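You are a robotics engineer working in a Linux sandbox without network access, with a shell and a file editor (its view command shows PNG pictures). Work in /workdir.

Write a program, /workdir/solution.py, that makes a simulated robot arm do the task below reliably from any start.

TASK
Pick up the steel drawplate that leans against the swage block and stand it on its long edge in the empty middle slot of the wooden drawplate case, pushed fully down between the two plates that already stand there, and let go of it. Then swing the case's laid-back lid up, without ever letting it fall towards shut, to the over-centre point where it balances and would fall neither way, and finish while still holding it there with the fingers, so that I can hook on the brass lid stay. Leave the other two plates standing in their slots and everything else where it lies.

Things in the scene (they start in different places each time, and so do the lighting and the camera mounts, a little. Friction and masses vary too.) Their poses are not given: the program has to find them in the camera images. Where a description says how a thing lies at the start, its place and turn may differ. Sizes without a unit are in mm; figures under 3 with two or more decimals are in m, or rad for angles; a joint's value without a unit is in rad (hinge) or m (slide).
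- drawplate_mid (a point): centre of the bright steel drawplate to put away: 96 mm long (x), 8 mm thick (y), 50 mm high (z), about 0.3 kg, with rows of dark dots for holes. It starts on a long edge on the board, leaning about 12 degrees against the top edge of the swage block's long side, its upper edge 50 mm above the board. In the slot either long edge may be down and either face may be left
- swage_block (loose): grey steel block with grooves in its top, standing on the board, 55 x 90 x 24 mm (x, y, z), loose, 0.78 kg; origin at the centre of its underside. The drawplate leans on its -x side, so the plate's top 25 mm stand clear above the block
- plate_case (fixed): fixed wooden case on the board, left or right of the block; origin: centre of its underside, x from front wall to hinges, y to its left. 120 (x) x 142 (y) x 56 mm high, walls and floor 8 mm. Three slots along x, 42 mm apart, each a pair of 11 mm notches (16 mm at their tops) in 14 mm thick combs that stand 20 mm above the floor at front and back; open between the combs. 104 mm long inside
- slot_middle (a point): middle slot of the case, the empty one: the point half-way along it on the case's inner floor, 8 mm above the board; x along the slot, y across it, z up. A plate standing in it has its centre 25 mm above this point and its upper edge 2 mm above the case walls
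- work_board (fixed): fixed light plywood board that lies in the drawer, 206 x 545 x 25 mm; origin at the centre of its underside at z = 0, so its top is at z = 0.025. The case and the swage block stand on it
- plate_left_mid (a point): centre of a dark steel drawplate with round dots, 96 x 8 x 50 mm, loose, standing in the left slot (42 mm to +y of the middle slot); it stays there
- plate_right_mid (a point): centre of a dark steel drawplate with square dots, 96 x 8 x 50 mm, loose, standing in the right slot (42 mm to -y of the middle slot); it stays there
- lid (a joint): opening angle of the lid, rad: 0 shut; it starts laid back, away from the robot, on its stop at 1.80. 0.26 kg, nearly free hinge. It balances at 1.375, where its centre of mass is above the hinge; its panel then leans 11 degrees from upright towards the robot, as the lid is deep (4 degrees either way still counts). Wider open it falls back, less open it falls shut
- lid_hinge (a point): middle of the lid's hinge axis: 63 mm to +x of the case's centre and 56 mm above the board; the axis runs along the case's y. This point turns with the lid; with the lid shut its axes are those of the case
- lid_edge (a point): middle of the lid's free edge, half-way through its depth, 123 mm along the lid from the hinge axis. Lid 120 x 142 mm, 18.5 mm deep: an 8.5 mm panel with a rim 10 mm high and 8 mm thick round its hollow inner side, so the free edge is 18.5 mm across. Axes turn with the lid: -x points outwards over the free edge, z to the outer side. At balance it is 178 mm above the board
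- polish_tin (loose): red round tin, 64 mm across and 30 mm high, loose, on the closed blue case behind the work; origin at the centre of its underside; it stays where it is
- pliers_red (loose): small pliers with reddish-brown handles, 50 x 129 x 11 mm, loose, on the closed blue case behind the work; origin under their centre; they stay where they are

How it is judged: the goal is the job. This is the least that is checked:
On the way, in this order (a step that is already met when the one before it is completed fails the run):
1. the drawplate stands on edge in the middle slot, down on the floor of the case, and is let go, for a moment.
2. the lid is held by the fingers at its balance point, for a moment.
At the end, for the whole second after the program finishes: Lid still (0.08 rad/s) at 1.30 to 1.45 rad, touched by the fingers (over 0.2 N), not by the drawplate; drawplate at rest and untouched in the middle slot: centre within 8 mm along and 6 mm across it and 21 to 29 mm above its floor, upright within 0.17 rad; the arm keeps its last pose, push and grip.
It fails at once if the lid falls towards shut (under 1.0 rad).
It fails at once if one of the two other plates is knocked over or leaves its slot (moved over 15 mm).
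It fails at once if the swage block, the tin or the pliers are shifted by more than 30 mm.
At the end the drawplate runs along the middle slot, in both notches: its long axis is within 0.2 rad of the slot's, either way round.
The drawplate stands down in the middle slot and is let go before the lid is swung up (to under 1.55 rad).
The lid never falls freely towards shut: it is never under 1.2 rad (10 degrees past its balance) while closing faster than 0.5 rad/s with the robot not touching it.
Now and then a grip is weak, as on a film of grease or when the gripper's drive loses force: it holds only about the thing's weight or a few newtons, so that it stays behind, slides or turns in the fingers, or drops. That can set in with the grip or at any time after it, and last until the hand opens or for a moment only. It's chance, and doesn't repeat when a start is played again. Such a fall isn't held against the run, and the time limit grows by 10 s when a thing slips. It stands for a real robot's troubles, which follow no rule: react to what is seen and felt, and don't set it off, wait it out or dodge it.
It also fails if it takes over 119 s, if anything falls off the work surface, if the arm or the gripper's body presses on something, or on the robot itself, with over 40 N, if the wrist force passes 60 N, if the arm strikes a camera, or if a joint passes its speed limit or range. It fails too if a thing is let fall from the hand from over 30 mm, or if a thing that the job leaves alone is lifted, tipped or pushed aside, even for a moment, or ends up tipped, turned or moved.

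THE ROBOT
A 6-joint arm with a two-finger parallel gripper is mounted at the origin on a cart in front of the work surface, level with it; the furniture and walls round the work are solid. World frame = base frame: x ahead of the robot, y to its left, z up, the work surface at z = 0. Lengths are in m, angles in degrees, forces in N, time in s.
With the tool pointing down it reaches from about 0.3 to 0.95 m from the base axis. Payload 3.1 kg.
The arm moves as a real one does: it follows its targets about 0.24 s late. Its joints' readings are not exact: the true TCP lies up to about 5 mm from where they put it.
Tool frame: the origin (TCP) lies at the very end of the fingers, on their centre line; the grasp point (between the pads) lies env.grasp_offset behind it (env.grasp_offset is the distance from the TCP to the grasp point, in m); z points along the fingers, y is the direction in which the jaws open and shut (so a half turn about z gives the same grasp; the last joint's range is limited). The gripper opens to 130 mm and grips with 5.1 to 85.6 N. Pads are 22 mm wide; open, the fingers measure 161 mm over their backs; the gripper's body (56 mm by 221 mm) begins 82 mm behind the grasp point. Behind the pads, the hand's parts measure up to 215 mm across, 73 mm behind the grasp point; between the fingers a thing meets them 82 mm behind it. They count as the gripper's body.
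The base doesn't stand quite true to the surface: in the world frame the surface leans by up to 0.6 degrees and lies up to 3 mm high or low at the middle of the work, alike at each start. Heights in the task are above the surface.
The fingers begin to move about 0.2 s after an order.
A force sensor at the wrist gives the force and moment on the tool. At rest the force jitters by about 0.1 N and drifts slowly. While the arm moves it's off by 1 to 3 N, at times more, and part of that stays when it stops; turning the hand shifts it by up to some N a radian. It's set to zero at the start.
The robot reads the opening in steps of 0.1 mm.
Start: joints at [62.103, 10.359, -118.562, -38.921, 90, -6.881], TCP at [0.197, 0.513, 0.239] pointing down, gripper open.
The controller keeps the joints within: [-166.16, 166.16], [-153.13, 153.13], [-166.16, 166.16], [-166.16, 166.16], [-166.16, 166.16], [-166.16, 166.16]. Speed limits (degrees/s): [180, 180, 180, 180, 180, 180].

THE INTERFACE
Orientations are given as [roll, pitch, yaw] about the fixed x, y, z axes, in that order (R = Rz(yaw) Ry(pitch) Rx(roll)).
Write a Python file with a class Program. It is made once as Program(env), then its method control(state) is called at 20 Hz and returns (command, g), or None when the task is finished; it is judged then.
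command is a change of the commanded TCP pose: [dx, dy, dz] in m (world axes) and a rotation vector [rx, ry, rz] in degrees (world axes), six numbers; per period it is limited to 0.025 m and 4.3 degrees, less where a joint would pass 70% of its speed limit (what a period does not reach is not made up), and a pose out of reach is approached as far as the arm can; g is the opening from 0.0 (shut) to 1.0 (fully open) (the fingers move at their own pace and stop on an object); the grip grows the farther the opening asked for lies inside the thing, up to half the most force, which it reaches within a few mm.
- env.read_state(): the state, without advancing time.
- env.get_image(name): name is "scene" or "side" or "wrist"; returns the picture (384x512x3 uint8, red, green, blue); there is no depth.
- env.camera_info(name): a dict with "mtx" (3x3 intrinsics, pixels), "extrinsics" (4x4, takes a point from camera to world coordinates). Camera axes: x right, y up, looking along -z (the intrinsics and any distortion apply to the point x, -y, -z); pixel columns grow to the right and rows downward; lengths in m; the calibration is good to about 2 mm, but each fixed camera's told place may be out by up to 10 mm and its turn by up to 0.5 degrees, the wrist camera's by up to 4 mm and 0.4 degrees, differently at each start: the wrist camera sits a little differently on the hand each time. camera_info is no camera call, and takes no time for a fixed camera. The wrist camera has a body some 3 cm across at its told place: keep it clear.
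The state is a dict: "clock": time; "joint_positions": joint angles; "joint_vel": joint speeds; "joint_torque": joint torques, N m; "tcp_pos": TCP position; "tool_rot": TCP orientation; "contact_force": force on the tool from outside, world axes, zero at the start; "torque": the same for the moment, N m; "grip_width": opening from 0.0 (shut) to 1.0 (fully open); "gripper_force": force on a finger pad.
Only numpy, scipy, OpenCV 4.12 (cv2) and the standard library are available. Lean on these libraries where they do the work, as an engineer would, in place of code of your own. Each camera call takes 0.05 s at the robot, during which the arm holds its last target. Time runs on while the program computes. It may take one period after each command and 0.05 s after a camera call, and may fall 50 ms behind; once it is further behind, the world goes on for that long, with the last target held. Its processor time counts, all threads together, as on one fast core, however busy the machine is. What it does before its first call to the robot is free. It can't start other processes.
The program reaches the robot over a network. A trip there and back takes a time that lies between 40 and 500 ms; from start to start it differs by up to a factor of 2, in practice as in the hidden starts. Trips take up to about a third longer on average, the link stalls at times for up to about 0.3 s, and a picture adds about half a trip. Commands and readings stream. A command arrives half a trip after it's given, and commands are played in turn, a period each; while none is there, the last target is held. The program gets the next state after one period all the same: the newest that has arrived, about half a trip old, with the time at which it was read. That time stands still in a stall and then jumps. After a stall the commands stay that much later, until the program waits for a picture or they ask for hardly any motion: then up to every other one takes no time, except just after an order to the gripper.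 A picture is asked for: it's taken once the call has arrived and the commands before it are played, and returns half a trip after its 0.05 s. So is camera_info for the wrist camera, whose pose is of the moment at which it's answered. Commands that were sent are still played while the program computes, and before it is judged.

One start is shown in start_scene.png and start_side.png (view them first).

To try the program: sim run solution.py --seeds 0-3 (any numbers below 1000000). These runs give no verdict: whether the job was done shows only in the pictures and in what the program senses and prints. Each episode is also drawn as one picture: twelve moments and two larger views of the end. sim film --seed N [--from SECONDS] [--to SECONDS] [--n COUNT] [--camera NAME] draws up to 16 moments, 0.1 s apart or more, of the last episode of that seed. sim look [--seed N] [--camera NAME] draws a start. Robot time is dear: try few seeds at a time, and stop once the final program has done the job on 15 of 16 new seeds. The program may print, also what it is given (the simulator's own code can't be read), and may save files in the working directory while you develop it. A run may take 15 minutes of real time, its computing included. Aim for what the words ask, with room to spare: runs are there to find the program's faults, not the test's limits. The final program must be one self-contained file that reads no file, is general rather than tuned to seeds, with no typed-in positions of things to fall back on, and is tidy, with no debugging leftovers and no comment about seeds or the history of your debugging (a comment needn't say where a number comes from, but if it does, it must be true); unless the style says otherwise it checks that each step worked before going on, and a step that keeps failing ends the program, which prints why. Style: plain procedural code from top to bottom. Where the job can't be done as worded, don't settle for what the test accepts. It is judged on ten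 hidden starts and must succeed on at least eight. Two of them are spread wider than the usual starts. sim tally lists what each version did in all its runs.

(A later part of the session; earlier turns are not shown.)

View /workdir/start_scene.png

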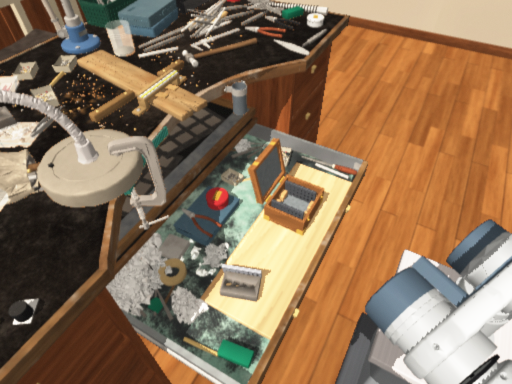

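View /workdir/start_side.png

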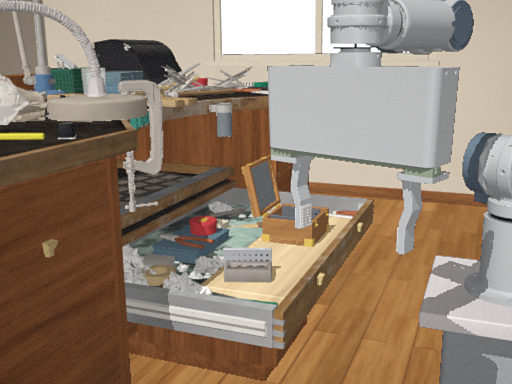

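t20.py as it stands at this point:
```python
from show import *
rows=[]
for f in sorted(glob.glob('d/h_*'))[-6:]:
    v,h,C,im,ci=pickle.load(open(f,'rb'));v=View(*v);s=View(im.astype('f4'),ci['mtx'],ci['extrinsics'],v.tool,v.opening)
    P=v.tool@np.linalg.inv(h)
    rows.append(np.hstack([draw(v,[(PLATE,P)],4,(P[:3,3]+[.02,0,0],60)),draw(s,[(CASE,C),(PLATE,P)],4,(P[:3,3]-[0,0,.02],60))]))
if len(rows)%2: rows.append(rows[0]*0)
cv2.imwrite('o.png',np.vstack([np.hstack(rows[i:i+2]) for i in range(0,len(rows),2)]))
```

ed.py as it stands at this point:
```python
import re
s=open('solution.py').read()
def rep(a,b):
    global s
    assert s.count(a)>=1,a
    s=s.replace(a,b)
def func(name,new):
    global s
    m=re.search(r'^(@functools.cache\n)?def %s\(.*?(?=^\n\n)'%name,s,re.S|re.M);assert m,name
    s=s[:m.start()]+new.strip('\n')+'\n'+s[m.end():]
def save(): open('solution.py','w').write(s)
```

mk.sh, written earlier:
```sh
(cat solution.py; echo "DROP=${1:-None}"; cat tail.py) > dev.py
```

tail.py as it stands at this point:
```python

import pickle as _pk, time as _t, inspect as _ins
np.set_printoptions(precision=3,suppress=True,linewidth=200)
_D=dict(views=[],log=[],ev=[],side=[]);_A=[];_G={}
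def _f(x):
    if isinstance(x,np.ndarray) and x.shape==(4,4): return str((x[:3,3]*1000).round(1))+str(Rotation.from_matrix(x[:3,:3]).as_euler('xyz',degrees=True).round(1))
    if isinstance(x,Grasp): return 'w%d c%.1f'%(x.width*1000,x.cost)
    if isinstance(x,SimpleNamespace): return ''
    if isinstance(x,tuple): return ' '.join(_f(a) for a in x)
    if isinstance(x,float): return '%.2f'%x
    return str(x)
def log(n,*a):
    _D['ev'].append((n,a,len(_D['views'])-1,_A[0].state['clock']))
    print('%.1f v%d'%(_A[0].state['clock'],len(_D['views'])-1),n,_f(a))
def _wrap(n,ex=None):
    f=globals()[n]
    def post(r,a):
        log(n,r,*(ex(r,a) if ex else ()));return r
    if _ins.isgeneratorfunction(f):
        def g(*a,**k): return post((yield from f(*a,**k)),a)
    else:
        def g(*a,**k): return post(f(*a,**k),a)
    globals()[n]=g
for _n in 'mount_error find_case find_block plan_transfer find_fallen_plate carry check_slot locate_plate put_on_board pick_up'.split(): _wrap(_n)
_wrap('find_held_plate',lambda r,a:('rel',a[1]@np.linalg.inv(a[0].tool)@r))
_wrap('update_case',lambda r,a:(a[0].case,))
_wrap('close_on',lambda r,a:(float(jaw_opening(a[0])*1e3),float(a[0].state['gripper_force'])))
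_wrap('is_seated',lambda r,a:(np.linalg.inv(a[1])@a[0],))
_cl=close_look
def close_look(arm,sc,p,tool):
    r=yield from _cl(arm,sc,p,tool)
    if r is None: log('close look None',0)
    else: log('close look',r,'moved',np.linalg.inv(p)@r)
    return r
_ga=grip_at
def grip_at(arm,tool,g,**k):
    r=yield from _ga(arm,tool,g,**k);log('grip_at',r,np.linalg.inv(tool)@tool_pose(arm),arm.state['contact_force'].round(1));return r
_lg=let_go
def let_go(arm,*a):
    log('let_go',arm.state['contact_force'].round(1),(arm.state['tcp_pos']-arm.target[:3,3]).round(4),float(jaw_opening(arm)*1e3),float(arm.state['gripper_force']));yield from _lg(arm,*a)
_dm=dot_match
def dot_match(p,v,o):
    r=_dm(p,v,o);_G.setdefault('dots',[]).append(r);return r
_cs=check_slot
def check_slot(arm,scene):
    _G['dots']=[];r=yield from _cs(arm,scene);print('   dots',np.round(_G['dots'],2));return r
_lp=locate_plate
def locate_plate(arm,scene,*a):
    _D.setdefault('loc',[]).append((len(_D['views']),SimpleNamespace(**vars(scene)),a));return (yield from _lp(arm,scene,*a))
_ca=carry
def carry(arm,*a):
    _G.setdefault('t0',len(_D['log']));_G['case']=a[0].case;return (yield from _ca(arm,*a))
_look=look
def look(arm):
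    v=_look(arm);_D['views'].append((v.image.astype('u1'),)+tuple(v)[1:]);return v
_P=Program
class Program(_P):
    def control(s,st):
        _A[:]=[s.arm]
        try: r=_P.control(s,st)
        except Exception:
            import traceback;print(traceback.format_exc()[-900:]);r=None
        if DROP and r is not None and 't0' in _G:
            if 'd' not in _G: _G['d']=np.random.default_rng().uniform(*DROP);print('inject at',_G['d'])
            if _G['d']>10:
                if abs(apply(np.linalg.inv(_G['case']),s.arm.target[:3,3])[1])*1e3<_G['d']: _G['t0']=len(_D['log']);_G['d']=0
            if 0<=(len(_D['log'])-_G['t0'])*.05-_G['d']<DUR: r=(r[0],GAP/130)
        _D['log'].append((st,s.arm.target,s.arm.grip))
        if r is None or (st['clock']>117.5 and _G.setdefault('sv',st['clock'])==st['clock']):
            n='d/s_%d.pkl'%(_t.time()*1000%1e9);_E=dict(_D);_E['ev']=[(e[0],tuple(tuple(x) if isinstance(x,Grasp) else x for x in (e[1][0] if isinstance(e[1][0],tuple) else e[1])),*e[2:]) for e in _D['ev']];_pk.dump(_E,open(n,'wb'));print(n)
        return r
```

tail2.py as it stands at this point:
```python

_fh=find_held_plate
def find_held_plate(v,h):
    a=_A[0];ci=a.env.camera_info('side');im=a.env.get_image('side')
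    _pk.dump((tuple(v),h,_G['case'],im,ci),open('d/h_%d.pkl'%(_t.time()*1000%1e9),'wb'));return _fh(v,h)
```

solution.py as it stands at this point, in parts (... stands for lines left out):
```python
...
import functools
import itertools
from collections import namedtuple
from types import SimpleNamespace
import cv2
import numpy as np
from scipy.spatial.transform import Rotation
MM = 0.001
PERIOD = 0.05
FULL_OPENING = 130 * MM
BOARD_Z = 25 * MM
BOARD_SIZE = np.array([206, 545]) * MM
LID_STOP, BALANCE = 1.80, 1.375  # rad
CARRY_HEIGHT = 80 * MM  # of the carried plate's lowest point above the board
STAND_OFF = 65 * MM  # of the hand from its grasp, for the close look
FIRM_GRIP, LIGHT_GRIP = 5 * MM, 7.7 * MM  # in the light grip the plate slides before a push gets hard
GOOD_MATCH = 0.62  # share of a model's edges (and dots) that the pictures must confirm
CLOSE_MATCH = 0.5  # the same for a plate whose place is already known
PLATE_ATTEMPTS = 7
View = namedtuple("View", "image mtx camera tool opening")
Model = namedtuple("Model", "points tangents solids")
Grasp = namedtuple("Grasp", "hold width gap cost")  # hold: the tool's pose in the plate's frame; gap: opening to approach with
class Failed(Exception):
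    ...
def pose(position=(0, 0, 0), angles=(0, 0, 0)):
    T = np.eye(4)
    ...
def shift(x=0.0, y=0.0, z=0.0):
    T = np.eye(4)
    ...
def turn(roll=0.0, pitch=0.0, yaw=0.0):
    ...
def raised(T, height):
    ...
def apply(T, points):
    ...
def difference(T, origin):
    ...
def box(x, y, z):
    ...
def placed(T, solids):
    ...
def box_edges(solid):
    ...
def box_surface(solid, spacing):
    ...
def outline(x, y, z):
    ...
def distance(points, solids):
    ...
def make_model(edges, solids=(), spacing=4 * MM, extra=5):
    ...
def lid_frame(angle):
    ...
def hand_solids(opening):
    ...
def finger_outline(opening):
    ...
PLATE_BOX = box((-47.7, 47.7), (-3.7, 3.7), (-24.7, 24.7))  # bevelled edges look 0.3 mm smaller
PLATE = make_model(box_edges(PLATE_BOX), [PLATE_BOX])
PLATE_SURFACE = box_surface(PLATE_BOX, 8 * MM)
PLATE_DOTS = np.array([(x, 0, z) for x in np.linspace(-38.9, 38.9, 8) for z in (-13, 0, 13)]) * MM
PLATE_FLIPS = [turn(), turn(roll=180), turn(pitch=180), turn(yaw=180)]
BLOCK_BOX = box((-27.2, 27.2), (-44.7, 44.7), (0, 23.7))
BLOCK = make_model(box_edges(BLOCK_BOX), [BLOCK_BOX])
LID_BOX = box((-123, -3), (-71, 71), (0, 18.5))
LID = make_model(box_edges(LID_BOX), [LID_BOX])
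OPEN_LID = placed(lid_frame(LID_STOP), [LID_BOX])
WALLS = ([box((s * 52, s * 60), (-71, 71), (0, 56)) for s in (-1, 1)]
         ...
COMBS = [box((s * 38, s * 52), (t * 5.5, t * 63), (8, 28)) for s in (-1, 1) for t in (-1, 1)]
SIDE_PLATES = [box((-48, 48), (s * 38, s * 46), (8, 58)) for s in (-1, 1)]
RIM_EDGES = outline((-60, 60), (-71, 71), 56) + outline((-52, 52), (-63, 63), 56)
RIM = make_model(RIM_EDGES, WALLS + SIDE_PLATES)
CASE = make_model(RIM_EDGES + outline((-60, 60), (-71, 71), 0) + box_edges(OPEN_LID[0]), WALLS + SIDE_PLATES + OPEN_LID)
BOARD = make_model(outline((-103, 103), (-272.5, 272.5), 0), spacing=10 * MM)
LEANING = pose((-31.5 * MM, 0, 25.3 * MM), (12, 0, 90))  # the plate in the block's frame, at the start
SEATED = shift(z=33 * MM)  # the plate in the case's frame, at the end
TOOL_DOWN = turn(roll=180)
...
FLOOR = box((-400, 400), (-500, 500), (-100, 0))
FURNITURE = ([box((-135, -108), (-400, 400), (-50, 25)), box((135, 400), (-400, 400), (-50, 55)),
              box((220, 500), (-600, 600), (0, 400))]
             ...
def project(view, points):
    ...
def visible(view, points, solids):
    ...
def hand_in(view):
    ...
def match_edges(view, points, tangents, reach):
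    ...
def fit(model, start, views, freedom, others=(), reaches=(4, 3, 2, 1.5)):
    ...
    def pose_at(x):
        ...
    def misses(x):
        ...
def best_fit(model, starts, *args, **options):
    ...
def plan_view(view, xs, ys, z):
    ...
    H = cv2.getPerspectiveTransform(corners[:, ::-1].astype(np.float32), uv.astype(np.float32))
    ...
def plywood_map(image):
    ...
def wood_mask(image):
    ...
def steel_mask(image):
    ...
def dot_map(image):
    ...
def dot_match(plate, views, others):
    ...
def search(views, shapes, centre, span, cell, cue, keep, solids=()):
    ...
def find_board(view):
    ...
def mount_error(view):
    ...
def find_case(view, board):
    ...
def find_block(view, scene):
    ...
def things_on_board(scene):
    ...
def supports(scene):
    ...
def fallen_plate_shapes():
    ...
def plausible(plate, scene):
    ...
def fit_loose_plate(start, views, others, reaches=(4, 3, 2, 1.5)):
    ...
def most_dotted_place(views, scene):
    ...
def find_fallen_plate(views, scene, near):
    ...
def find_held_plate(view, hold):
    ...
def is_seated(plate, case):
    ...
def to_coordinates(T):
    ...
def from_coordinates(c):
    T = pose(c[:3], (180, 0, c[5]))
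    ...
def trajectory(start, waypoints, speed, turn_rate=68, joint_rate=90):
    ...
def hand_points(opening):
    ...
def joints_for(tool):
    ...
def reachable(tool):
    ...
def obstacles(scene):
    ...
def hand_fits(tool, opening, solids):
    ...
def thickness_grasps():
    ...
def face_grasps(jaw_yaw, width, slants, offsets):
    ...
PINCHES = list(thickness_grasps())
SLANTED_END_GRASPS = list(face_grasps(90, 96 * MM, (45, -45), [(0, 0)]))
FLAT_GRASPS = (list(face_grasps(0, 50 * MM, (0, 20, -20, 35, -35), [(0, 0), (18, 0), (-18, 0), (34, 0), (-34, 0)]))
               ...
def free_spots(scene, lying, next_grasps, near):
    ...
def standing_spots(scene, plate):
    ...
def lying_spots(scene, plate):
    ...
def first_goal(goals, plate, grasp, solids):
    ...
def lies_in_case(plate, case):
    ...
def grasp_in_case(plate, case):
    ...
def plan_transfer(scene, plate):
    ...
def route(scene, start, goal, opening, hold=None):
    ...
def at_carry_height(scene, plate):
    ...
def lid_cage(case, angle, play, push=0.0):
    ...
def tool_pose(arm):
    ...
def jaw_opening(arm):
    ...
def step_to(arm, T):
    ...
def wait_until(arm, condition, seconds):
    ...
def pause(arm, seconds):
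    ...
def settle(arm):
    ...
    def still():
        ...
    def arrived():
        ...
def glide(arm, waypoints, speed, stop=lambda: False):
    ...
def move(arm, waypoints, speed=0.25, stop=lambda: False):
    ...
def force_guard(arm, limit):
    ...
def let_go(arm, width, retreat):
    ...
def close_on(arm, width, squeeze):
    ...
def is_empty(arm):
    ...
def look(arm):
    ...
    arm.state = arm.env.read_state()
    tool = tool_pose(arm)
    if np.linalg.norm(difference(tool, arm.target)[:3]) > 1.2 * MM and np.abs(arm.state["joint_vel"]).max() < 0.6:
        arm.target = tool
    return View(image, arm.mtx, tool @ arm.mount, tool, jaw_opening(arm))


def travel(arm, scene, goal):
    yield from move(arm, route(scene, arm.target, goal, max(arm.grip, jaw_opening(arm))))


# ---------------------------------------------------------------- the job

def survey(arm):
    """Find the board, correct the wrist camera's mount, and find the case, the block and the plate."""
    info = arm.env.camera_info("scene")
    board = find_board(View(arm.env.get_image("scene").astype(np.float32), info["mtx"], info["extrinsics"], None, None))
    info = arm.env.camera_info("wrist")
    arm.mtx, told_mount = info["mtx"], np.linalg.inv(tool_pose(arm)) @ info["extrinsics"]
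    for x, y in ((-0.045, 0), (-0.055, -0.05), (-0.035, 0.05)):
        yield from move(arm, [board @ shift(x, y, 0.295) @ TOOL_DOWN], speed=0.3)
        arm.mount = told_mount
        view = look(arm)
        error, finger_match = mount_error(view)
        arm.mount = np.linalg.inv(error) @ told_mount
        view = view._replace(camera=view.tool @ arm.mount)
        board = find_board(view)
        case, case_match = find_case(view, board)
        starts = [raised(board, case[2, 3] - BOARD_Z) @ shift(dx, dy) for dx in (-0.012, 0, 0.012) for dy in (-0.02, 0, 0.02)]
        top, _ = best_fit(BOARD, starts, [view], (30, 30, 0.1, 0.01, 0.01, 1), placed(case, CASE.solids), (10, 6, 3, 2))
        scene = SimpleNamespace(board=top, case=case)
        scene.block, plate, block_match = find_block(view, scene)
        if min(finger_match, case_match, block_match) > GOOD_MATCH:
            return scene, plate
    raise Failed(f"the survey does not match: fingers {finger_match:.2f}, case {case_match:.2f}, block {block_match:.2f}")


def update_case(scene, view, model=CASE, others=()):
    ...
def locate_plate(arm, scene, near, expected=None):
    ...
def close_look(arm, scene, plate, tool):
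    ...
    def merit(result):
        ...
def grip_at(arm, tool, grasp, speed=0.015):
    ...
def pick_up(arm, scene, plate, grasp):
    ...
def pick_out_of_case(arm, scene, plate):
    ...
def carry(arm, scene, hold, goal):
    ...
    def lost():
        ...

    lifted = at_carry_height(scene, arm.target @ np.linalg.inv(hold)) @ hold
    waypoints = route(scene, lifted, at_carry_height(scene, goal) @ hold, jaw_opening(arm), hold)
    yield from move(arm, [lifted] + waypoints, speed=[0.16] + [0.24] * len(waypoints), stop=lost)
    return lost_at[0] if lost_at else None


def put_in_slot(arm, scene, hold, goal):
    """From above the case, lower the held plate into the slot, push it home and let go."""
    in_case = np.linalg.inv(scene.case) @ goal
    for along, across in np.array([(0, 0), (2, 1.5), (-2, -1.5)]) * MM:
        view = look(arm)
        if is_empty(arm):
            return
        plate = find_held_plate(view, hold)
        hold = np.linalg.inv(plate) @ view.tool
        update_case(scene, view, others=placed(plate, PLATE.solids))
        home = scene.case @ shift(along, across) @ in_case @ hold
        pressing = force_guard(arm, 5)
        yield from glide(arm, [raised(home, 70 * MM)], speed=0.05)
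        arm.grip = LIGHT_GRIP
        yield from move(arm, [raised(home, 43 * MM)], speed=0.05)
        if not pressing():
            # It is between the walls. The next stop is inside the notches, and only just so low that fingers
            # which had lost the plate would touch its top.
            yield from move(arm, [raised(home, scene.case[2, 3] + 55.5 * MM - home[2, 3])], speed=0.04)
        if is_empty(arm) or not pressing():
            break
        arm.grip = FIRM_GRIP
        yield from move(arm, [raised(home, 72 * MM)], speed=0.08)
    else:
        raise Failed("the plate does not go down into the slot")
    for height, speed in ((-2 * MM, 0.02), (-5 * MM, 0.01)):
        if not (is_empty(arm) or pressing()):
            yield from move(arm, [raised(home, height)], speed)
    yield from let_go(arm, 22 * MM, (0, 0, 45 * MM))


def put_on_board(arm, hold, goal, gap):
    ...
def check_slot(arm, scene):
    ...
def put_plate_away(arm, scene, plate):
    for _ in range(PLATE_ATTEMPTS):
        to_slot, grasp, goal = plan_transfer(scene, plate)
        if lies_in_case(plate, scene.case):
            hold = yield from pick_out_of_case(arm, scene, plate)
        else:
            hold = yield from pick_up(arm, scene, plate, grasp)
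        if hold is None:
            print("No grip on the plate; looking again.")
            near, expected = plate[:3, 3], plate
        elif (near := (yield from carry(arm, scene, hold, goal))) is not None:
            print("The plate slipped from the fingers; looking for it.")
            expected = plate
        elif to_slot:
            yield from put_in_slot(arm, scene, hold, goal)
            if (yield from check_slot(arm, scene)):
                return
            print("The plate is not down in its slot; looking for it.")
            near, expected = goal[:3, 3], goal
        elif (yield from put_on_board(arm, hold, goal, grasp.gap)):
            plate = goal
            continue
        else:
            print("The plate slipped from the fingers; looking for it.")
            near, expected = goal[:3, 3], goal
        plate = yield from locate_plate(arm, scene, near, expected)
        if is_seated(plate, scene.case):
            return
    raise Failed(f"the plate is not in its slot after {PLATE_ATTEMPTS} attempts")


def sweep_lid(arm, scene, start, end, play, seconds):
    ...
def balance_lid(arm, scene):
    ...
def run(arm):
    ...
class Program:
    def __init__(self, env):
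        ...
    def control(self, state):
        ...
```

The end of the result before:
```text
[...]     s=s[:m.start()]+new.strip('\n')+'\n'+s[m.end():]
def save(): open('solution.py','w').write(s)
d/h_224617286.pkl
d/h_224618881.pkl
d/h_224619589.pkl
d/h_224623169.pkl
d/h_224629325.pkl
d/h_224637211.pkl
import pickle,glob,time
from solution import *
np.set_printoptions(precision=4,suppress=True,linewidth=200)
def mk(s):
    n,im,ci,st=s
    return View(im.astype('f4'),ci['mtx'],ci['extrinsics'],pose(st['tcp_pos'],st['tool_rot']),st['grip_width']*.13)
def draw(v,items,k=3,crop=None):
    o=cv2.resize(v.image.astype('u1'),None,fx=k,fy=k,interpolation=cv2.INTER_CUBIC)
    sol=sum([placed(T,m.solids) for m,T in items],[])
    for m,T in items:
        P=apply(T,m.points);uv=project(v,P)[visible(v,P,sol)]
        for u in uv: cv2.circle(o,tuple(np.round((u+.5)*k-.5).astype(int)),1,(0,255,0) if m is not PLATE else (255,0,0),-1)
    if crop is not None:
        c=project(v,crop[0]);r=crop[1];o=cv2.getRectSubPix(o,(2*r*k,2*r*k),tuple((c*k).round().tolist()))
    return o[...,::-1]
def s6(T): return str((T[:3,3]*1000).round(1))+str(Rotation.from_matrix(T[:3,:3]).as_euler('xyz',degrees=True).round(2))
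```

```bash
cd /workdir && OMP_NUM_THREADS=1 python3 t20.py; cat show.py
```

View /workdir/o.png

```text
import sys
from dbg import *
def load(f):
    D=pickle.load(open(f,'rb'));D['views']=[View(v[0].astype('f4'),*v[1:]) for v in D['views']];return D
def sheet(D,sel=None,k=2,cols=2):
    ims=[]
    for i,v in enumerate(D['views']):
        if sel and i not in sel: continue
        items=[]
        for n,a,j,t in D['ev']:
            if n in('close look','find_held_plate') and j==i: items.append((PLATE,a[0]))
            if n in('find_fallen_plate','locate_plate') and j-2<=i<=j and a[0] is not None: items.append((PLATE,a[0]))
            if n=='update_case' and j==i: items.append((RIM,a[1]))
        o=np.ascontiguousarray(draw(v,items,k)[:320*k]);cv2.putText(o,str(i),(5,25),0,1,(255,255,255),2);ims.append(o)
    while len(ims)%cols: ims.append(ims[0]*0)
    return np.vstack([np.hstack(ims[i:i+cols]) for i in range(0,len(ims),cols)])
def trace(D,t0,t1,step=2):
    for st,T,g in D['log'][::step]:
        if t0<=st['clock']<=t1: print('%.2f'%st['clock'],(st['tcp_pos']*1e3).round(1),(T[:3,3]*1e3).round(1),st['contact_force'].round(1),'%.1f %.1f %.1f'%(g*1e3,st['grip_width']*130,st['gripper_force']),'v%.1f'%abs(st['joint_vel']).max())
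if __name__=='__main__':
    cv2.imwrite(sys.argv[2],sheet(load(sys.argv[1]),[int(a) for a in sys.argv[3:]],2,2))
```

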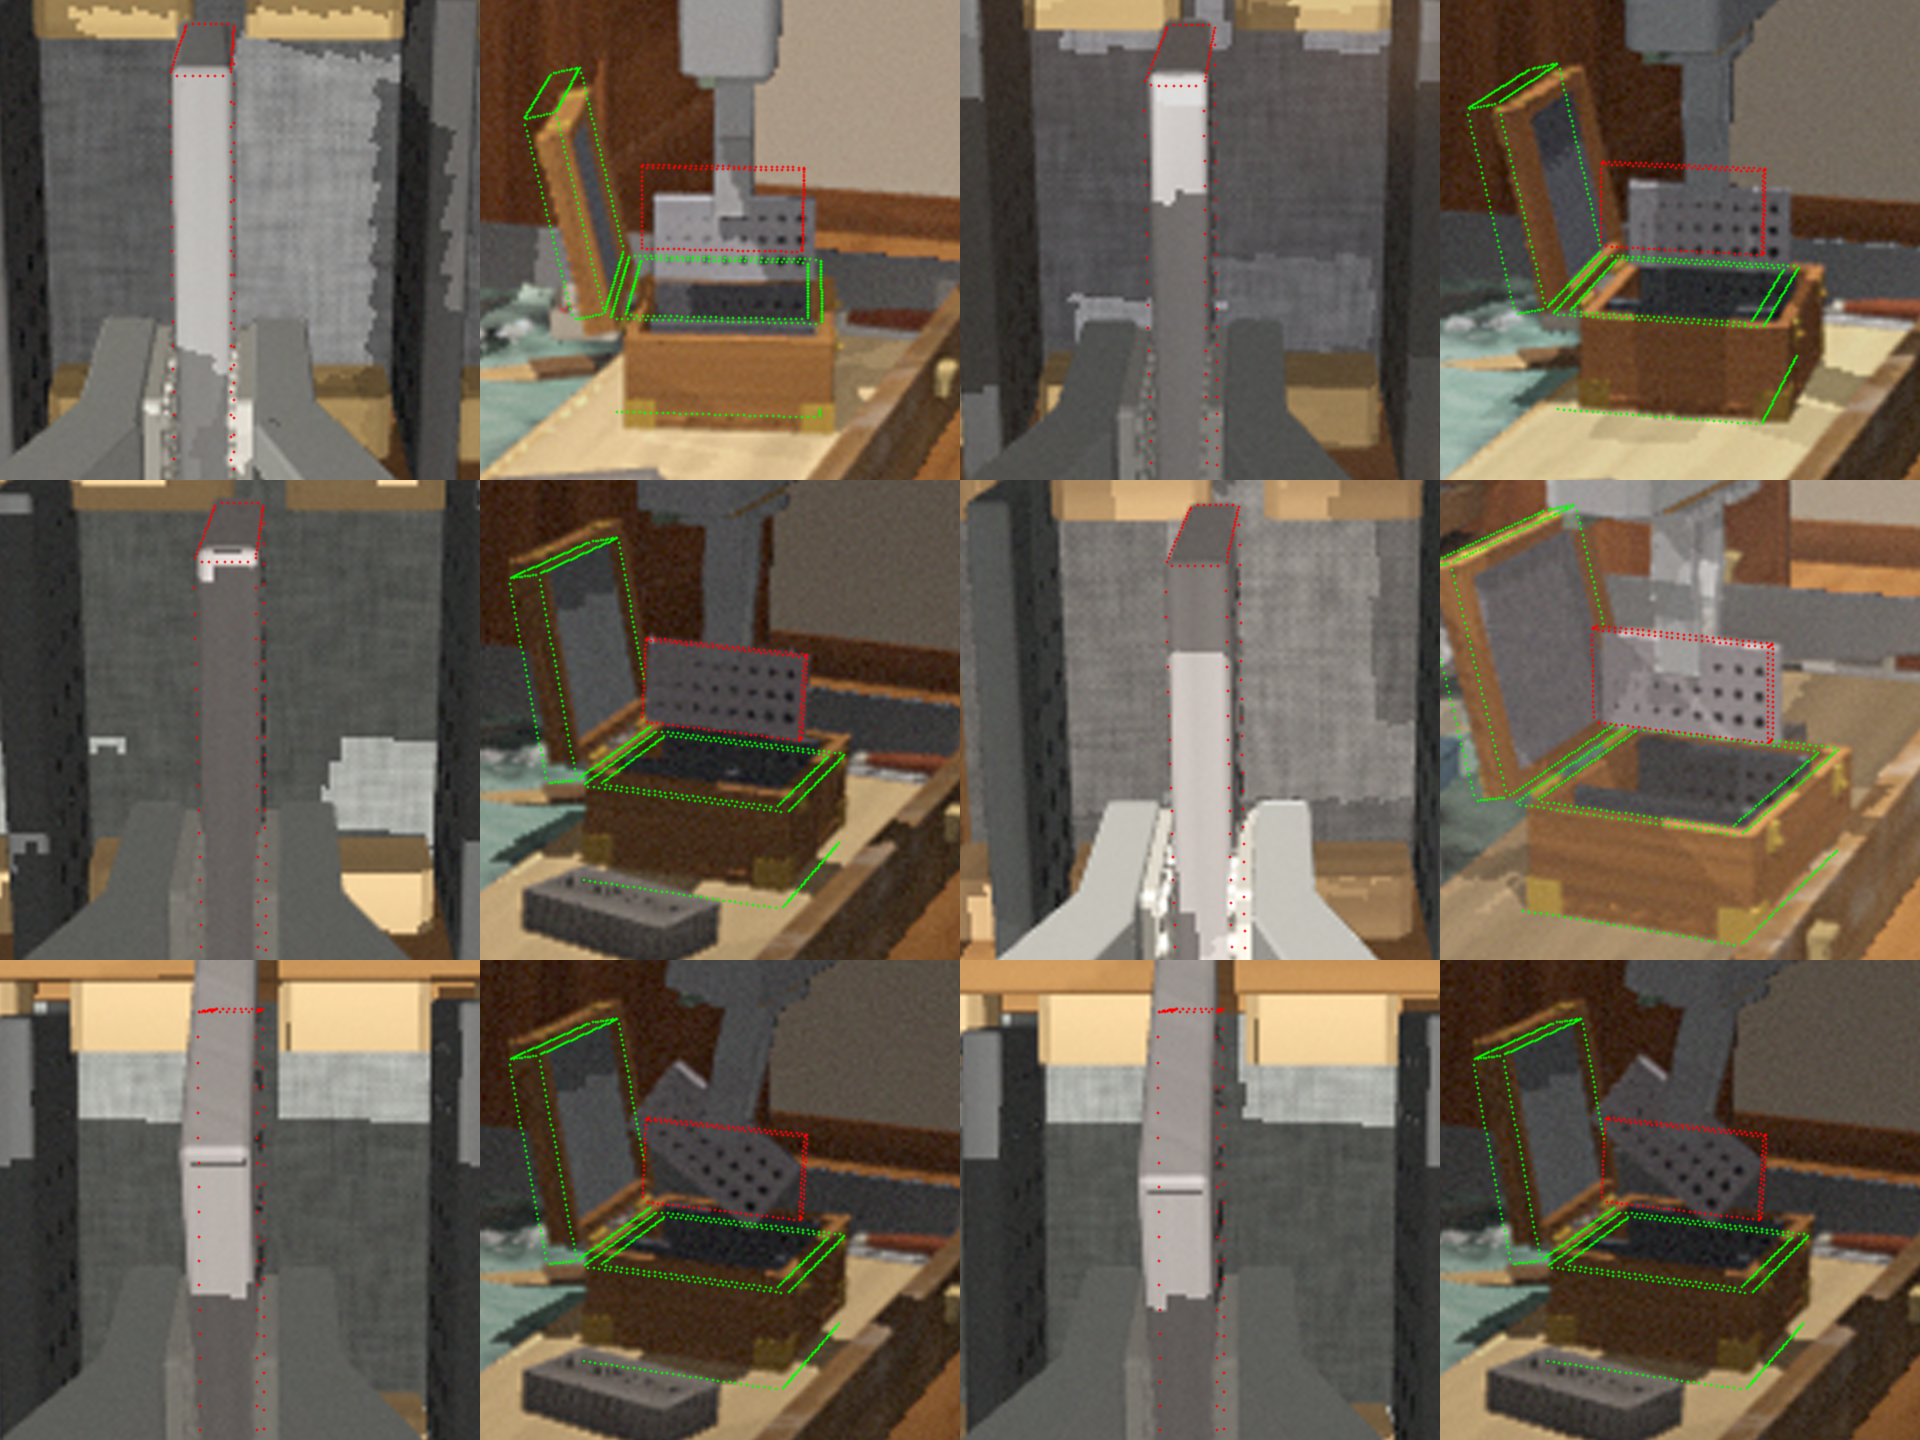

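```bash
cd /workdir && cat > t21.py <<'E'
from show import *
def aligned(view, case):
    starts=[shift(x*MM,0,z*MM)@case for x in (-16,-8,0,8,16) for z in (-16,-8,0,8,16)]
    T,m=best_fit(CASE,starts,[view],(15,15,15,.5,.5,.5),reaches=(3,2))
    T,m=fit(CASE,T,[view],(15,15,15,.5,.5,.5),reaches=(2,1.5,1.5))
    return view._replace(camera=case@np.linalg.inv(T)@view.camera),m
rows=[]
for f in sorted(glob.glob('d/h_*'))[-6:]:
    v,h,C,im,ci=pickle.load(open(f,'rb'));v=View(*v);s=View(im.astype('f4'),ci['mtx'],ci['extrinsics'],v.tool,v.opening)
    sc=SimpleNamespace(case=C);update_case(sc,v);C=sc.case
    t=time.time();s2,m=aligned(s,C);print('case',round(m,2),(s2.camera-s.camera)[:3,3]*1e3,time.time()-t);s=s2
    P=v.tool@np.linalg.inv(h);others=placed(C,CASE.solids)
    pads=v.tool@shift(z=-8*MM);t=time.time()
    starts=[pads@shift(z=sl*MM)@turn(pitch=p)@np.linalg.inv(pads)@P for sl in (0,7,14) for p in range(-50,51,10)]
    res=[]
    for T in starts:
        T,e=fit(PLATE,T,[s],(8,.5,8,.3,10,.3),others,(3,2,1.5))
        res.append((T,e,dot_match(T,[s],others)))
    res.sort(key=lambda r:-r[1]-r[2])
    for T,e,d in res[:12:3]: print('  ',s6(np.linalg.inv(P)@T),round(e,2),round(d,2))
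    T,e=fit(PLATE,res[0][0],[v,s],(3,1,3,.5,3,.5),others,(2.5,2,1.5));print('  J',s6(np.linalg.inv(P)@T),round(e,2),dot_match(T,[s],others),time.time()-t)
    rows.append(np.hstack([draw(v,[(PLATE,T)],4,(P[:3,3]+[.02,0,0],60)),draw(s,[(CASE,C),(PLATE,T)],4,(P[:3,3]-[0,0,.02],60))]))
cv2.imwrite('o.png',np.vstack([np.hstack(rows[i:i+2]) for i in range(0,len(rows),2)]))
E
OMP_NUM_THREADS=1 python3 t21.py
```

View /workdir/o.png

```text
case 0.77 [ 2.9013  8.2624 -2.1022] 0.2500286102294922
   [ 0.2 -0.  -6.4][-0.  -0.4 -0. ] 0.84 0.8
   [ 0.4  0.  -8.2][-0.  -2.9  0. ] 0.84 0.61
   [-1.4 -0.  -1.4][-0.   7.5  0. ] 0.54 0.19
   [ 6.4 -0.  -7.6][  0.   -30.23  -0.  ] 0.37 0.23
  J [ 0.3 -0.2 -6.4][-0.09 -0.46 -0.01] 0.8 0.81207967 0.1549842357635498
case 0.75 [ 9.2476 13.5043 -2.0463] 0.20315051078796387
   [  0.4   0.  -11.5][0.   0.27 0.  ] 0.82 0.88
   [ 0.7 -0.  -8.8][-0.   -6.14  0.  ] 0.58 0.35
   [-5.6  0.  -0. ][ 0.   21.26  0.  ] 0.49 0.19
   [ -7.3   0.  -11.7][ 0.   31.98  0.  ] 0.51 0.14
  J [  0.6  -0.2 -11.2][-0.06  0.16 -0.01] 0.79 0.87132937 0.15283894538879395
case 0.71 [  3.4131   6.5903 -12.6706] 0.2118086814880371
   [ 0.4  0.  -8.3][-0.    0.12  0.01] 0.79 0.81
   [  0.8  -0.  -12. ][-0.   -8.67  0.  ] 0.49 0.38
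   [ -1.8   0.  -14. ][-0.   10.51  0.  ] 0.56 0.22
   [-12.2   0.   -8.3][ 0.   48.24  0.  ] 0.5 0.14
  J [ 0.3  0.1 -8.1][-0.04  0.14 -0.02] 0.74 0.8073502 0.16189980506896973
case 0.65 [ 6.2534 -0.3283 -2.3256] 0.21245694160461426
   [ 0.1 -0.  -0.9][ 0.   -0.56  0.  ] 0.76 0.79
   [ 0.3 -0.  -1. ][-0.   -3.11  0.  ] 0.69 0.7
   [-0.1  0.  -6.3][ 0.    7.93 -0.  ] 0.46 0.21
   [  5.3   0.  -11.2][ -0.   -18.27   0.  ] 0.42 0.13
  J [-0.1  0.1 -0.9][-0.07 -0.34  0.  ] 0.76 0.77367634 0.15462541580200195
case 0.77 [ 4.1136  0.9535 -8.4483] 0.21192288398742676
   [-8.9 -0.   3.5][-0.01 33.64  0.02] 0.8 0.9
   [-15.   -0.   -8.4][-0.01 28.78  0.02] 0.51 0.41
   [-13.6  -0.   -2.8][-0.01 39.02  0.02] 0.58 0.16
   [ 3.3  0.  -6.1][  0.01 -17.65  -0.01] 0.51 0.18
  J [-8.9 -0.3  3.6][-0.   34.07  0.05] 0.76 0.8899046 0.15957236289978027
case 0.78 [ 4.453  -0.8277 -6.252 ] 0.21264410018920898
   [-7.7 -0.   5.9][-0.01 34.03  0.02] 0.79 0.8
   [-16.4  -0.   -6.4][-0.01 36.53  0.03] 0.53 0.44
   [ 6.2  0.  -6.8][  0.01 -18.48  -0.01] 0.47 0.25
   [-14.6  -0.    0.9][-0.01 49.24  0.03] 0.53 0.14
  J [-7.6 -0.2  6.4][-0.   34.72  0.03] 0.76 0.78177327 0.15578579902648926
```

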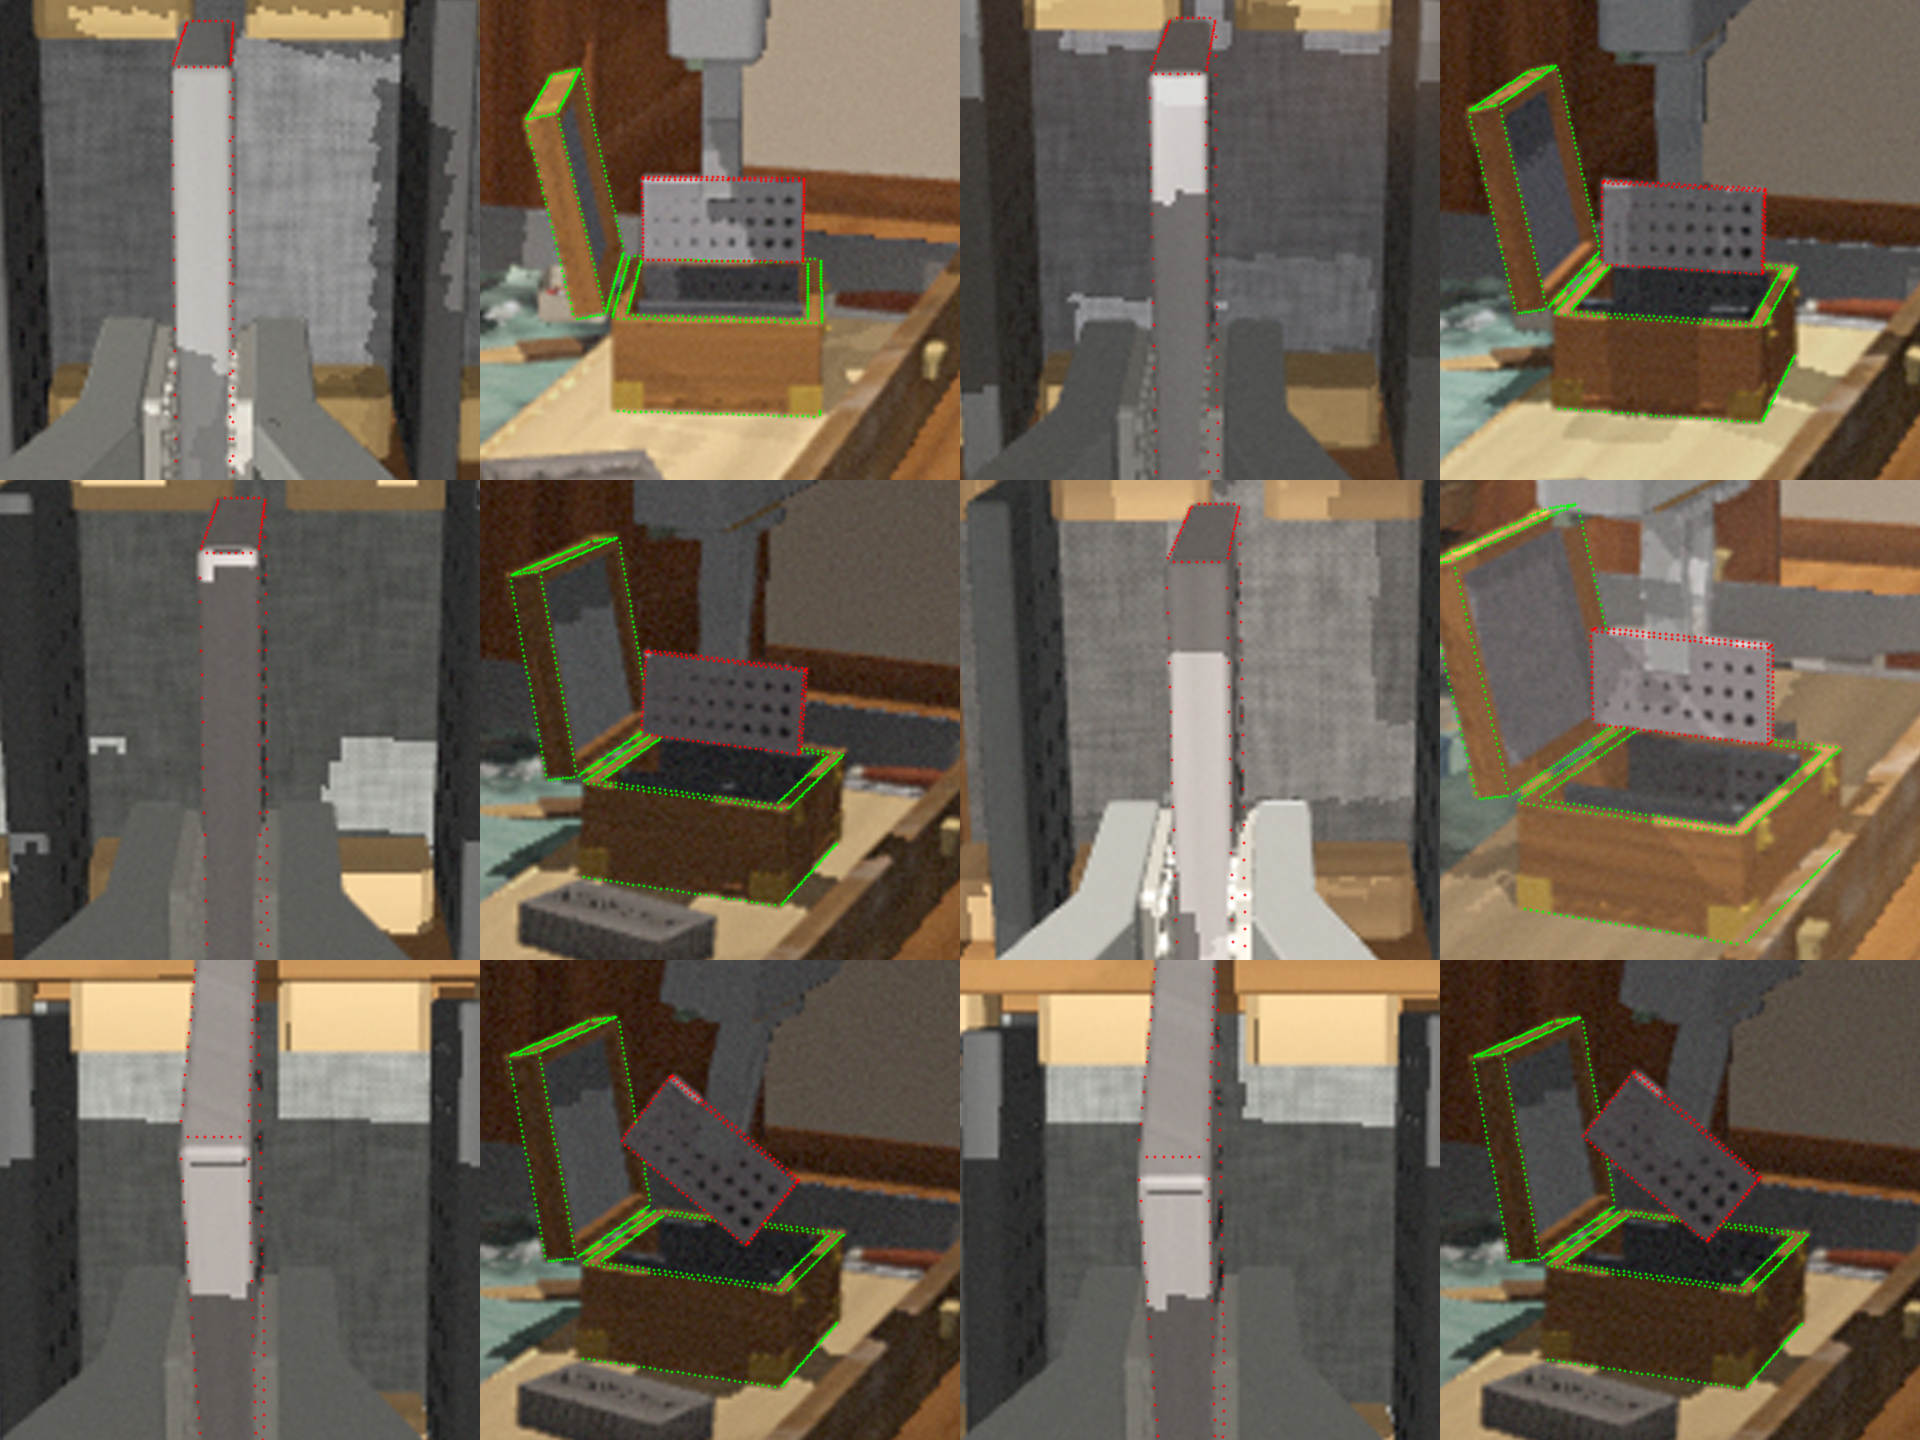

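```bash
cd /workdir && cp solution.py sol_prev.py && python3 - <<'E'
from ed import *
func('find_held_plate','''
def aligned_on_case(view, case):
    """A fixed camera's view, its told place corrected so that it shows the case where it is; or None."""
    freedom = (15, 15, 15, 0.5, 0.5, 0.5)
    starts = [shift(x * MM, 0, z * MM) @ case for x, z in itertools.product(range(-16, 17, 8), repeat=2)]
    seen, _ = best_fit(CASE, starts, [view], freedom, reaches=(3, 2))
    seen, match = fit(CASE, seen, [view], freedom, reaches=(2, 1.5, 1.5))
    return view._replace(camera=case @ np.linalg.inv(seen) @ view.camera) if match > CLOSE_MATCH else None


def find_held_plate(wrist, side, hold, case):
    """The plate's pose in the fingers. The wrist camera sees it edge-on, so it takes the side camera to tell
    how far it has slid or turned; without that, only a slide along the fingers is looked for."""
    expected = wrist.tool @ np.linalg.inv(hold)
    pads = wrist.tool @ shift(z=-8 * MM)
    others = placed(case, CASE.solids)

    def slipped(slide, pitch):
        return pads @ shift(z=slide * MM) @ turn(pitch=pitch) @ np.linalg.inv(pads) @ expected

    if side is not None:
        fits = [fit(PLATE, slipped(slide, pitch), [side], (8, 0.5, 8, 0.3, 10, 0.3), others, (3, 2, 1.5))
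                for slide in (0, 7, 14) for pitch in range(-60, 61, 10)]
        plate, match = max(((T, (edges + dot_match(T, [side], others)) / 2) for T, edges in fits), key=lambda result: result[1])
        if match > GOOD_MATCH:
            return fit(PLATE, plate, [wrist, side], (3, 1, 3, 0.5, 3, 0.5), others, (2.5, 2, 1.5))[0]
    starts = [slipped(slide, 0) for slide in (0, 5, 10, 15)]
    plate, match = best_fit(PLATE, starts, [wrist], (1, 1, 3, 0.5, 0.5, 0.5), reaches=(3, 2, 1.5))
    return plate if match > GOOD_MATCH else expected
''')
rep('''def travel(arm''','''def fixed_view(arm, name):
    info = arm.env.camera_info(name)
    return View(arm.env.get_image(name).astype(np.float32), info["mtx"], info["extrinsics"], tool_pose(arm), jaw_opening(arm))


def travel(arm''')
rep('''    info = arm.env.camera_info("scene")
    board = find_board(View(arm.env.get_image("scene").astype(np.float32), info["mtx"], info["extrinsics"], None, None))
''','''    board = find_board(fixed_view(arm, "scene"))
''')
import ed,re
m=re.search(r'^def put_on_board\(.*?(?=^\n\n)',ed.s,re.S|re.M);pob=m.group(0)
ed.s=ed.s.replace(pob+'\n\n','')
func('put_in_slot',pob+'''

def stand_aside(arm, scene, hold):
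    """Stand the held plate on the board, to be gripped afresh. Returns where it was meant to stand."""
    plate, grasp = arm.target @ np.linalg.inv(hold), PINCHES[0]._replace(hold=hold)
    goal = first_goal(standing_spots(scene, plate) + lying_spots(scene, plate), plate, grasp, obstacles(scene))
    if goal is None:
        raise Failed("the plate has turned so far in the fingers that it cannot be set down")
    if (yield from carry(arm, scene, hold, goal)) is None:
        yield from put_on_board(arm, hold, goal, grasp.gap)
    return goal


def put_in_slot(arm, scene, hold, goal):
    """From above the case, lower the held plate into the slot, push it home and let go. A plate that has turned
    too far in the fingers for that is stood on the board. Returns where it should now be."""
    in_case = np.linalg.inv(scene.case) @ goal
    for along, across in np.array([(0, 0), (2, 1.5), (-2, -1.5)]) * MM:
        view = look(arm)
        update_case(scene, view, others=placed(view.tool @ np.linalg.inv(hold), PLATE.solids))
        side = aligned_on_case(fixed_view(arm, "side"), scene.case)
        hold = np.linalg.inv(find_held_plate(view, side, hold, scene.case)) @ view.tool
        home = scene.case @ shift(along, across) @ in_case @ hold
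        yield from pause(arm, PERIOD)
        if is_empty(arm):
            return goal
        if not hand_fits(raised(home, 2 * MM), 19 * MM, obstacles(scene)):
            return (yield from stand_aside(arm, scene, hold))
        pressing = force_guard(arm, 5)
        yield from glide(arm, [raised(home, 70 * MM)], speed=0.05)
        arm.grip = LIGHT_GRIP
        yield from move(arm, [raised(home, 43 * MM)], speed=0.05)
        if not pressing():
            # It is between the walls. The next stop is inside the notches, and only just so low that fingers
            # which had lost the plate would touch its top.
            yield from move(arm, [raised(home, max(scene.case[2, 3] + 55.5 * MM - home[2, 3], 5 * MM))], speed=0.04)
        if is_empty(arm) or not pressing():
            break
        arm.grip = FIRM_GRIP
        yield from move(arm, [raised(home, 72 * MM)], speed=0.08)
    else:
        raise Failed("the plate does not go down into the slot")
    for height, speed in ((-2 * MM, 0.02), (-5 * MM, 0.01)):
        if not (is_empty(arm) or pressing()):
            yield from move(arm, [raised(home, height)], speed)
    yield from let_go(arm, 22 * MM, (0, 0, 45 * MM))
    return goal
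''')
rep("standing_spots(scene, plate) + lying_spots(scene, plate), plate, grasp","standing_spots(scene, plate), plate, grasp")
rep('''            yield from put_in_slot(arm, scene, hold, goal)
            if (yield from check_slot(arm, scene)):''','''            goal = yield from put_in_slot(arm, scene, hold, goal)
            if is_seated(goal, scene.case) and (yield from check_slot(arm, scene)):''')
save()
E
python3 - <<'E'
s=open('/workdir/tail.py').read()
s=s.replace("('rel',a[1]@np.linalg.inv(a[0].tool)@r))","('rel',a[2]@np.linalg.inv(a[0].tool)@r,'side',a[1] is not None and float(dot_match(r,[a[1]],[]))))")
open('/workdir/tail.py','w').write(s)
open('/workdir/tail2.py','w').write('''
_fh=find_held_plate
def find_held_plate(v,s,h,c):
    _pk.dump((tuple(v),s and tuple(s),h,c),open('d/k_%d.pkl'%(_t.time()*1000%1e9),'wb'));return _fh(v,s,h,c)
''')
E
cat > t22.py <<'E'
from show import *
import solution
for f in sorted(glob.glob('d/h_*'))[-6:]:
    v,h,C,im,ci=pickle.load(open(f,'rb'));v=View(*v);s=View(im.astype('f4'),ci['mtx'],ci['extrinsics'],v.tool,v.opening)
    P=v.tool@np.linalg.inv(h)
    sc=SimpleNamespace(case=C);print(update_case(sc,v,others=placed(P,PLATE.solids)));C=sc.case
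    starts = [shift(x * MM, 0, z * MM) @ C for x, z in itertools.product(range(-16, 17, 8), repeat=2)]
    print(np.sort([fit(CASE,T,[s],(15, 15, 15, 0.5, 0.5, 0.5),reaches=(3,2))[1] for T in starts])[::-1].round(2))
    s=aligned_on_case(s,C)
    print(s6(np.linalg.inv(P)@find_held_plate(v,s,h,C)),s6(np.linalg.inv(P)@find_held_plate(v,None,h,C)))
E
OMP_NUM_THREADS=1 python3 t22.py
```

```text
True
[0.75 0.74 0.57 0.56 0.55 0.54 0.53 0.53 0.51 0.49 0.49 0.49 0.48 0.47 0.47 0.44 0.42 0.41 0.4  0.4  0.4  0.39 0.38 0.38 0.36]
[ 0.3 -0.2 -6.4][-0.09 -0.46 -0.01] [ 0.4 -0.2 -9.6][-0.08  0.03 -0.01]
True
[0.74 0.59 0.57 0.56 0.51 0.5  0.5  0.49 0.48 0.45 0.44 0.44 0.43 0.41 0.41 0.41 0.4  0.4  0.39 0.39 0.37 0.36 0.36 0.36 0.32]
[  0.6  -0.2 -11.2][-0.06  0.22 -0.01] [ 0.3 -0.1 -9.7][-0.06  0.01 -0.01]
True
[0.69 0.63 0.61 0.59 0.55 0.54 0.51 0.51 0.49 0.49 0.49 0.47 0.47 0.44 0.43 0.42 0.42 0.42 0.41 0.4  0.4  0.39 0.38 0.37 0.36]
[ 0.3  0.1 -8.1][-0.04  0.15 -0.01] [-0.1  0.2 -5.2][-0.04 -0.   -0.05]
True
[0.65 0.51 0.5  0.49 0.48 0.48 0.46 0.44 0.44 0.43 0.43 0.42 0.4  0.37 0.37 0.36 0.35 0.34 0.33 0.32 0.3  0.3  0.3  0.29 0.28]
[-0.1  0.1 -0.9][-0.08 -0.36  0.  ] [ 0.3 -0.  -4.5][-0.08  0.01  0.02]
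True
[0.75 0.67 0.66 0.65 0.59 0.57 0.55 0.51 0.51 0.5  0.5  0.49 0.46 0.45 0.44 0.44 0.44 0.44 0.42 0.42 0.41 0.4  0.4  0.39 0.36]
[-8.9 -0.3  3.6][-0.   34.07  0.05] [0. 0. 0.][-0.  0.  0.]
True
[0.75 0.67 0.62 0.58 0.56 0.55 0.54 0.53 0.51 0.5  0.5  0.49 0.48 0.45 0.44 0.44 0.43 0.43 0.43 0.43 0.41 0.41 0.4  0.4  0.39]
[-7.6 -0.2  6.4][-0.   34.72  0.03] [0. 0. 0.][0. 0. 0.]
```

```bash
cd /workdir && python3 - <<'E'
from ed import *
rep("range(-16, 17, 8), repeat=2)]\n    seen","range(-18, 19, 6), repeat=2)]\n    seen")
rep("@ view.camera) if match > CLOSE_MATCH else None","@ view.camera) if match > GOOD_MATCH else None")
func('find_held_plate','''
def find_held_plate(wrist, side, hold, case):
    """The plate's pose in the fingers. The wrist camera sees it edge-on, so it takes the side camera to tell
    how far it has slid or turned; if that shows nothing clear, it is taken to lie about as it was gripped."""
    expected = wrist.tool @ np.linalg.inv(hold)
    others = placed(case, CASE.solids)
    if side is not None:
        pads = wrist.tool @ shift(z=-8 * MM)
        starts = [pads @ shift(z=slide * MM) @ turn(pitch=pitch) @ np.linalg.inv(pads) @ expected
                  for slide in (0, 7, 14) for pitch in range(-60, 61, 10)]
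        fits = [fit(PLATE, start, [side], (8, 0.5, 8, 0.3, 10, 0.3), others, (3, 2, 1.5)) for start in starts]
        plate, match = max(((T, (edges + dot_match(T, [side], others)) / 2) for T, edges in fits), key=lambda result: result[1])
        if match > GOOD_MATCH:
            return fit(PLATE, plate, [wrist, side], (3, 1, 3, 0.5, 3, 0.5), others, (2.5, 2, 1.5))[0]
    plate, match = fit(PLATE, expected, [wrist], (1, 1, 2, 0.5, 0.5, 0.5), reaches=(3, 2, 1.5))
    return plate if match > GOOD_MATCH else expected
''')
save()
E
OMP_NUM_THREADS=1 python3 t22.py | grep '\]\['
sh mk.sh "(0.3,2.0)" 0.05 8.45; cat tail2.py >> dev.py
F='drawn\|pick_up\|carry None\|check_slot True\|update_case True\|mount_error\|v0 \|locate_plate\|dots\|close look \[\|grip_at True\|close_on True'
sim run dev.py --seeds 60,61,3 2>&1 | grep -v "$F"
```

```text
[ 0.3 -0.2 -6.4][-0.09 -0.56 -0.01] [-0.  0.  0.][0. 0. 0.]
[  0.6  -0.2 -11.1][-0.06  0.23 -0.01] [0. 0. 0.][-0.  0.  0.]
[-0.4 -0.  -9.9][-0.01  0.21 -0.01] [0. 0. 0.][-0.  0.  0.]
[-0.1  0.1 -0.9][-0.07 -0.34  0.  ] [-0.2  0.1 -0.2][-0.09 -0.05 -0.  ]
[-9.6 -0.3  3. ][ 0.   34.11  0.04] [0. 0. 0.][-0.  0.  0.]
[-7.6 -0.2  6. ][-0.01 34.88  0.03] [0. 0. 0.][0. 0. 0.]
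seed 60: ran (39.97 s, 1.7 s of it while the program computed)
  peaks (forces smoothed over 0.04 s; joint_speed as a share of its limit): {'wrist_N': 6.24, 'joint_speed': 0.39}
  printed:
    inject at 1.112802644268362
    15.8 v2 find_held_plate [ 455.2 -153.8  118.9][   0.    -1.7 -165.6] rel [ -0.   -0.3 -11.1][-0.1 -1.4  0. ] side 0.80
    22.8 v2 let_go [-3.9 -0.5  6. ] [ 0.001 -0.     0.001] 7.83 7.72
    23.9 v2 is_seated True [ 0.1  0.3 32.9][  -0.1    0.  -180. ]
    29.2 v4 is_seated True [-0.2  1.2 33.7][ 0.8 -1.1 -0.1]
    The plate is in its slot and the lid is held at 1.377 rad.
    d/s_224852673.pkl
seed 61: ran (39.77 s, 1.67 s of it while the program computed)
  peaks (forces smoothed over 0.04 s; joint_speed as a share of its limit): {'wrist_N': 13.16, 'joint_speed': 0.39}
  printed:
    inject at 0.40351624188011553
    15.8 v2 find_held_plate [ 467.1 -155.7  121.8][  -0.1    0.  -173.6] rel [-0.3 -0.1 -8.1][-0.1  0.5 -0. ] side 0.82
    22.8 v2 let_go [-3.6 -1.5 12.4] [ 0.002 -0.001  0.002] 7.95 10.05
    24.0 v2 is_seated True [-0.1  0.5 33.1][  -0.1    0.2 -180. ]
    29.2 v4 is_seated True [ 0.9  1.  32.4][1.3 0.1 0.1]
    The plate is in its slot and the lid is held at 1.375 rad.
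    d/s_224852706.pkl
seed 3: ran (39.76 s, 1.7 s of it while the program computed)
  peaks (forces smoothed over 0.04 s; joint_speed as a share of its limit): {'wrist_N': 12.64, 'joint_speed': 0.39}
  printed:
    inject at 0.6657571397897233
    15.5 v2 find_held_plate [ 457.8 -118.8  125.3][  -0.2   -0.2 -177.3] rel [-0.4  0.  -3.8][-0.   0.3  0. ] side 0.79
    22.4 v2 let_go [-2.4  0.2 12.1] [ 0.002 -0.001  0.002] 7.95 9.16
    23.6 v2 is_seated True [-0.2  1.3 32.7][   0.     0.2 -180. ]
    29.0 v4 is_seated True [ 2.1  0.2 34.1][ 0.9 -0.5  0. ]
    The plate is in its slot and the lid is held at 1.375 rad.
    d/s_224850078.pkl
3 run
```

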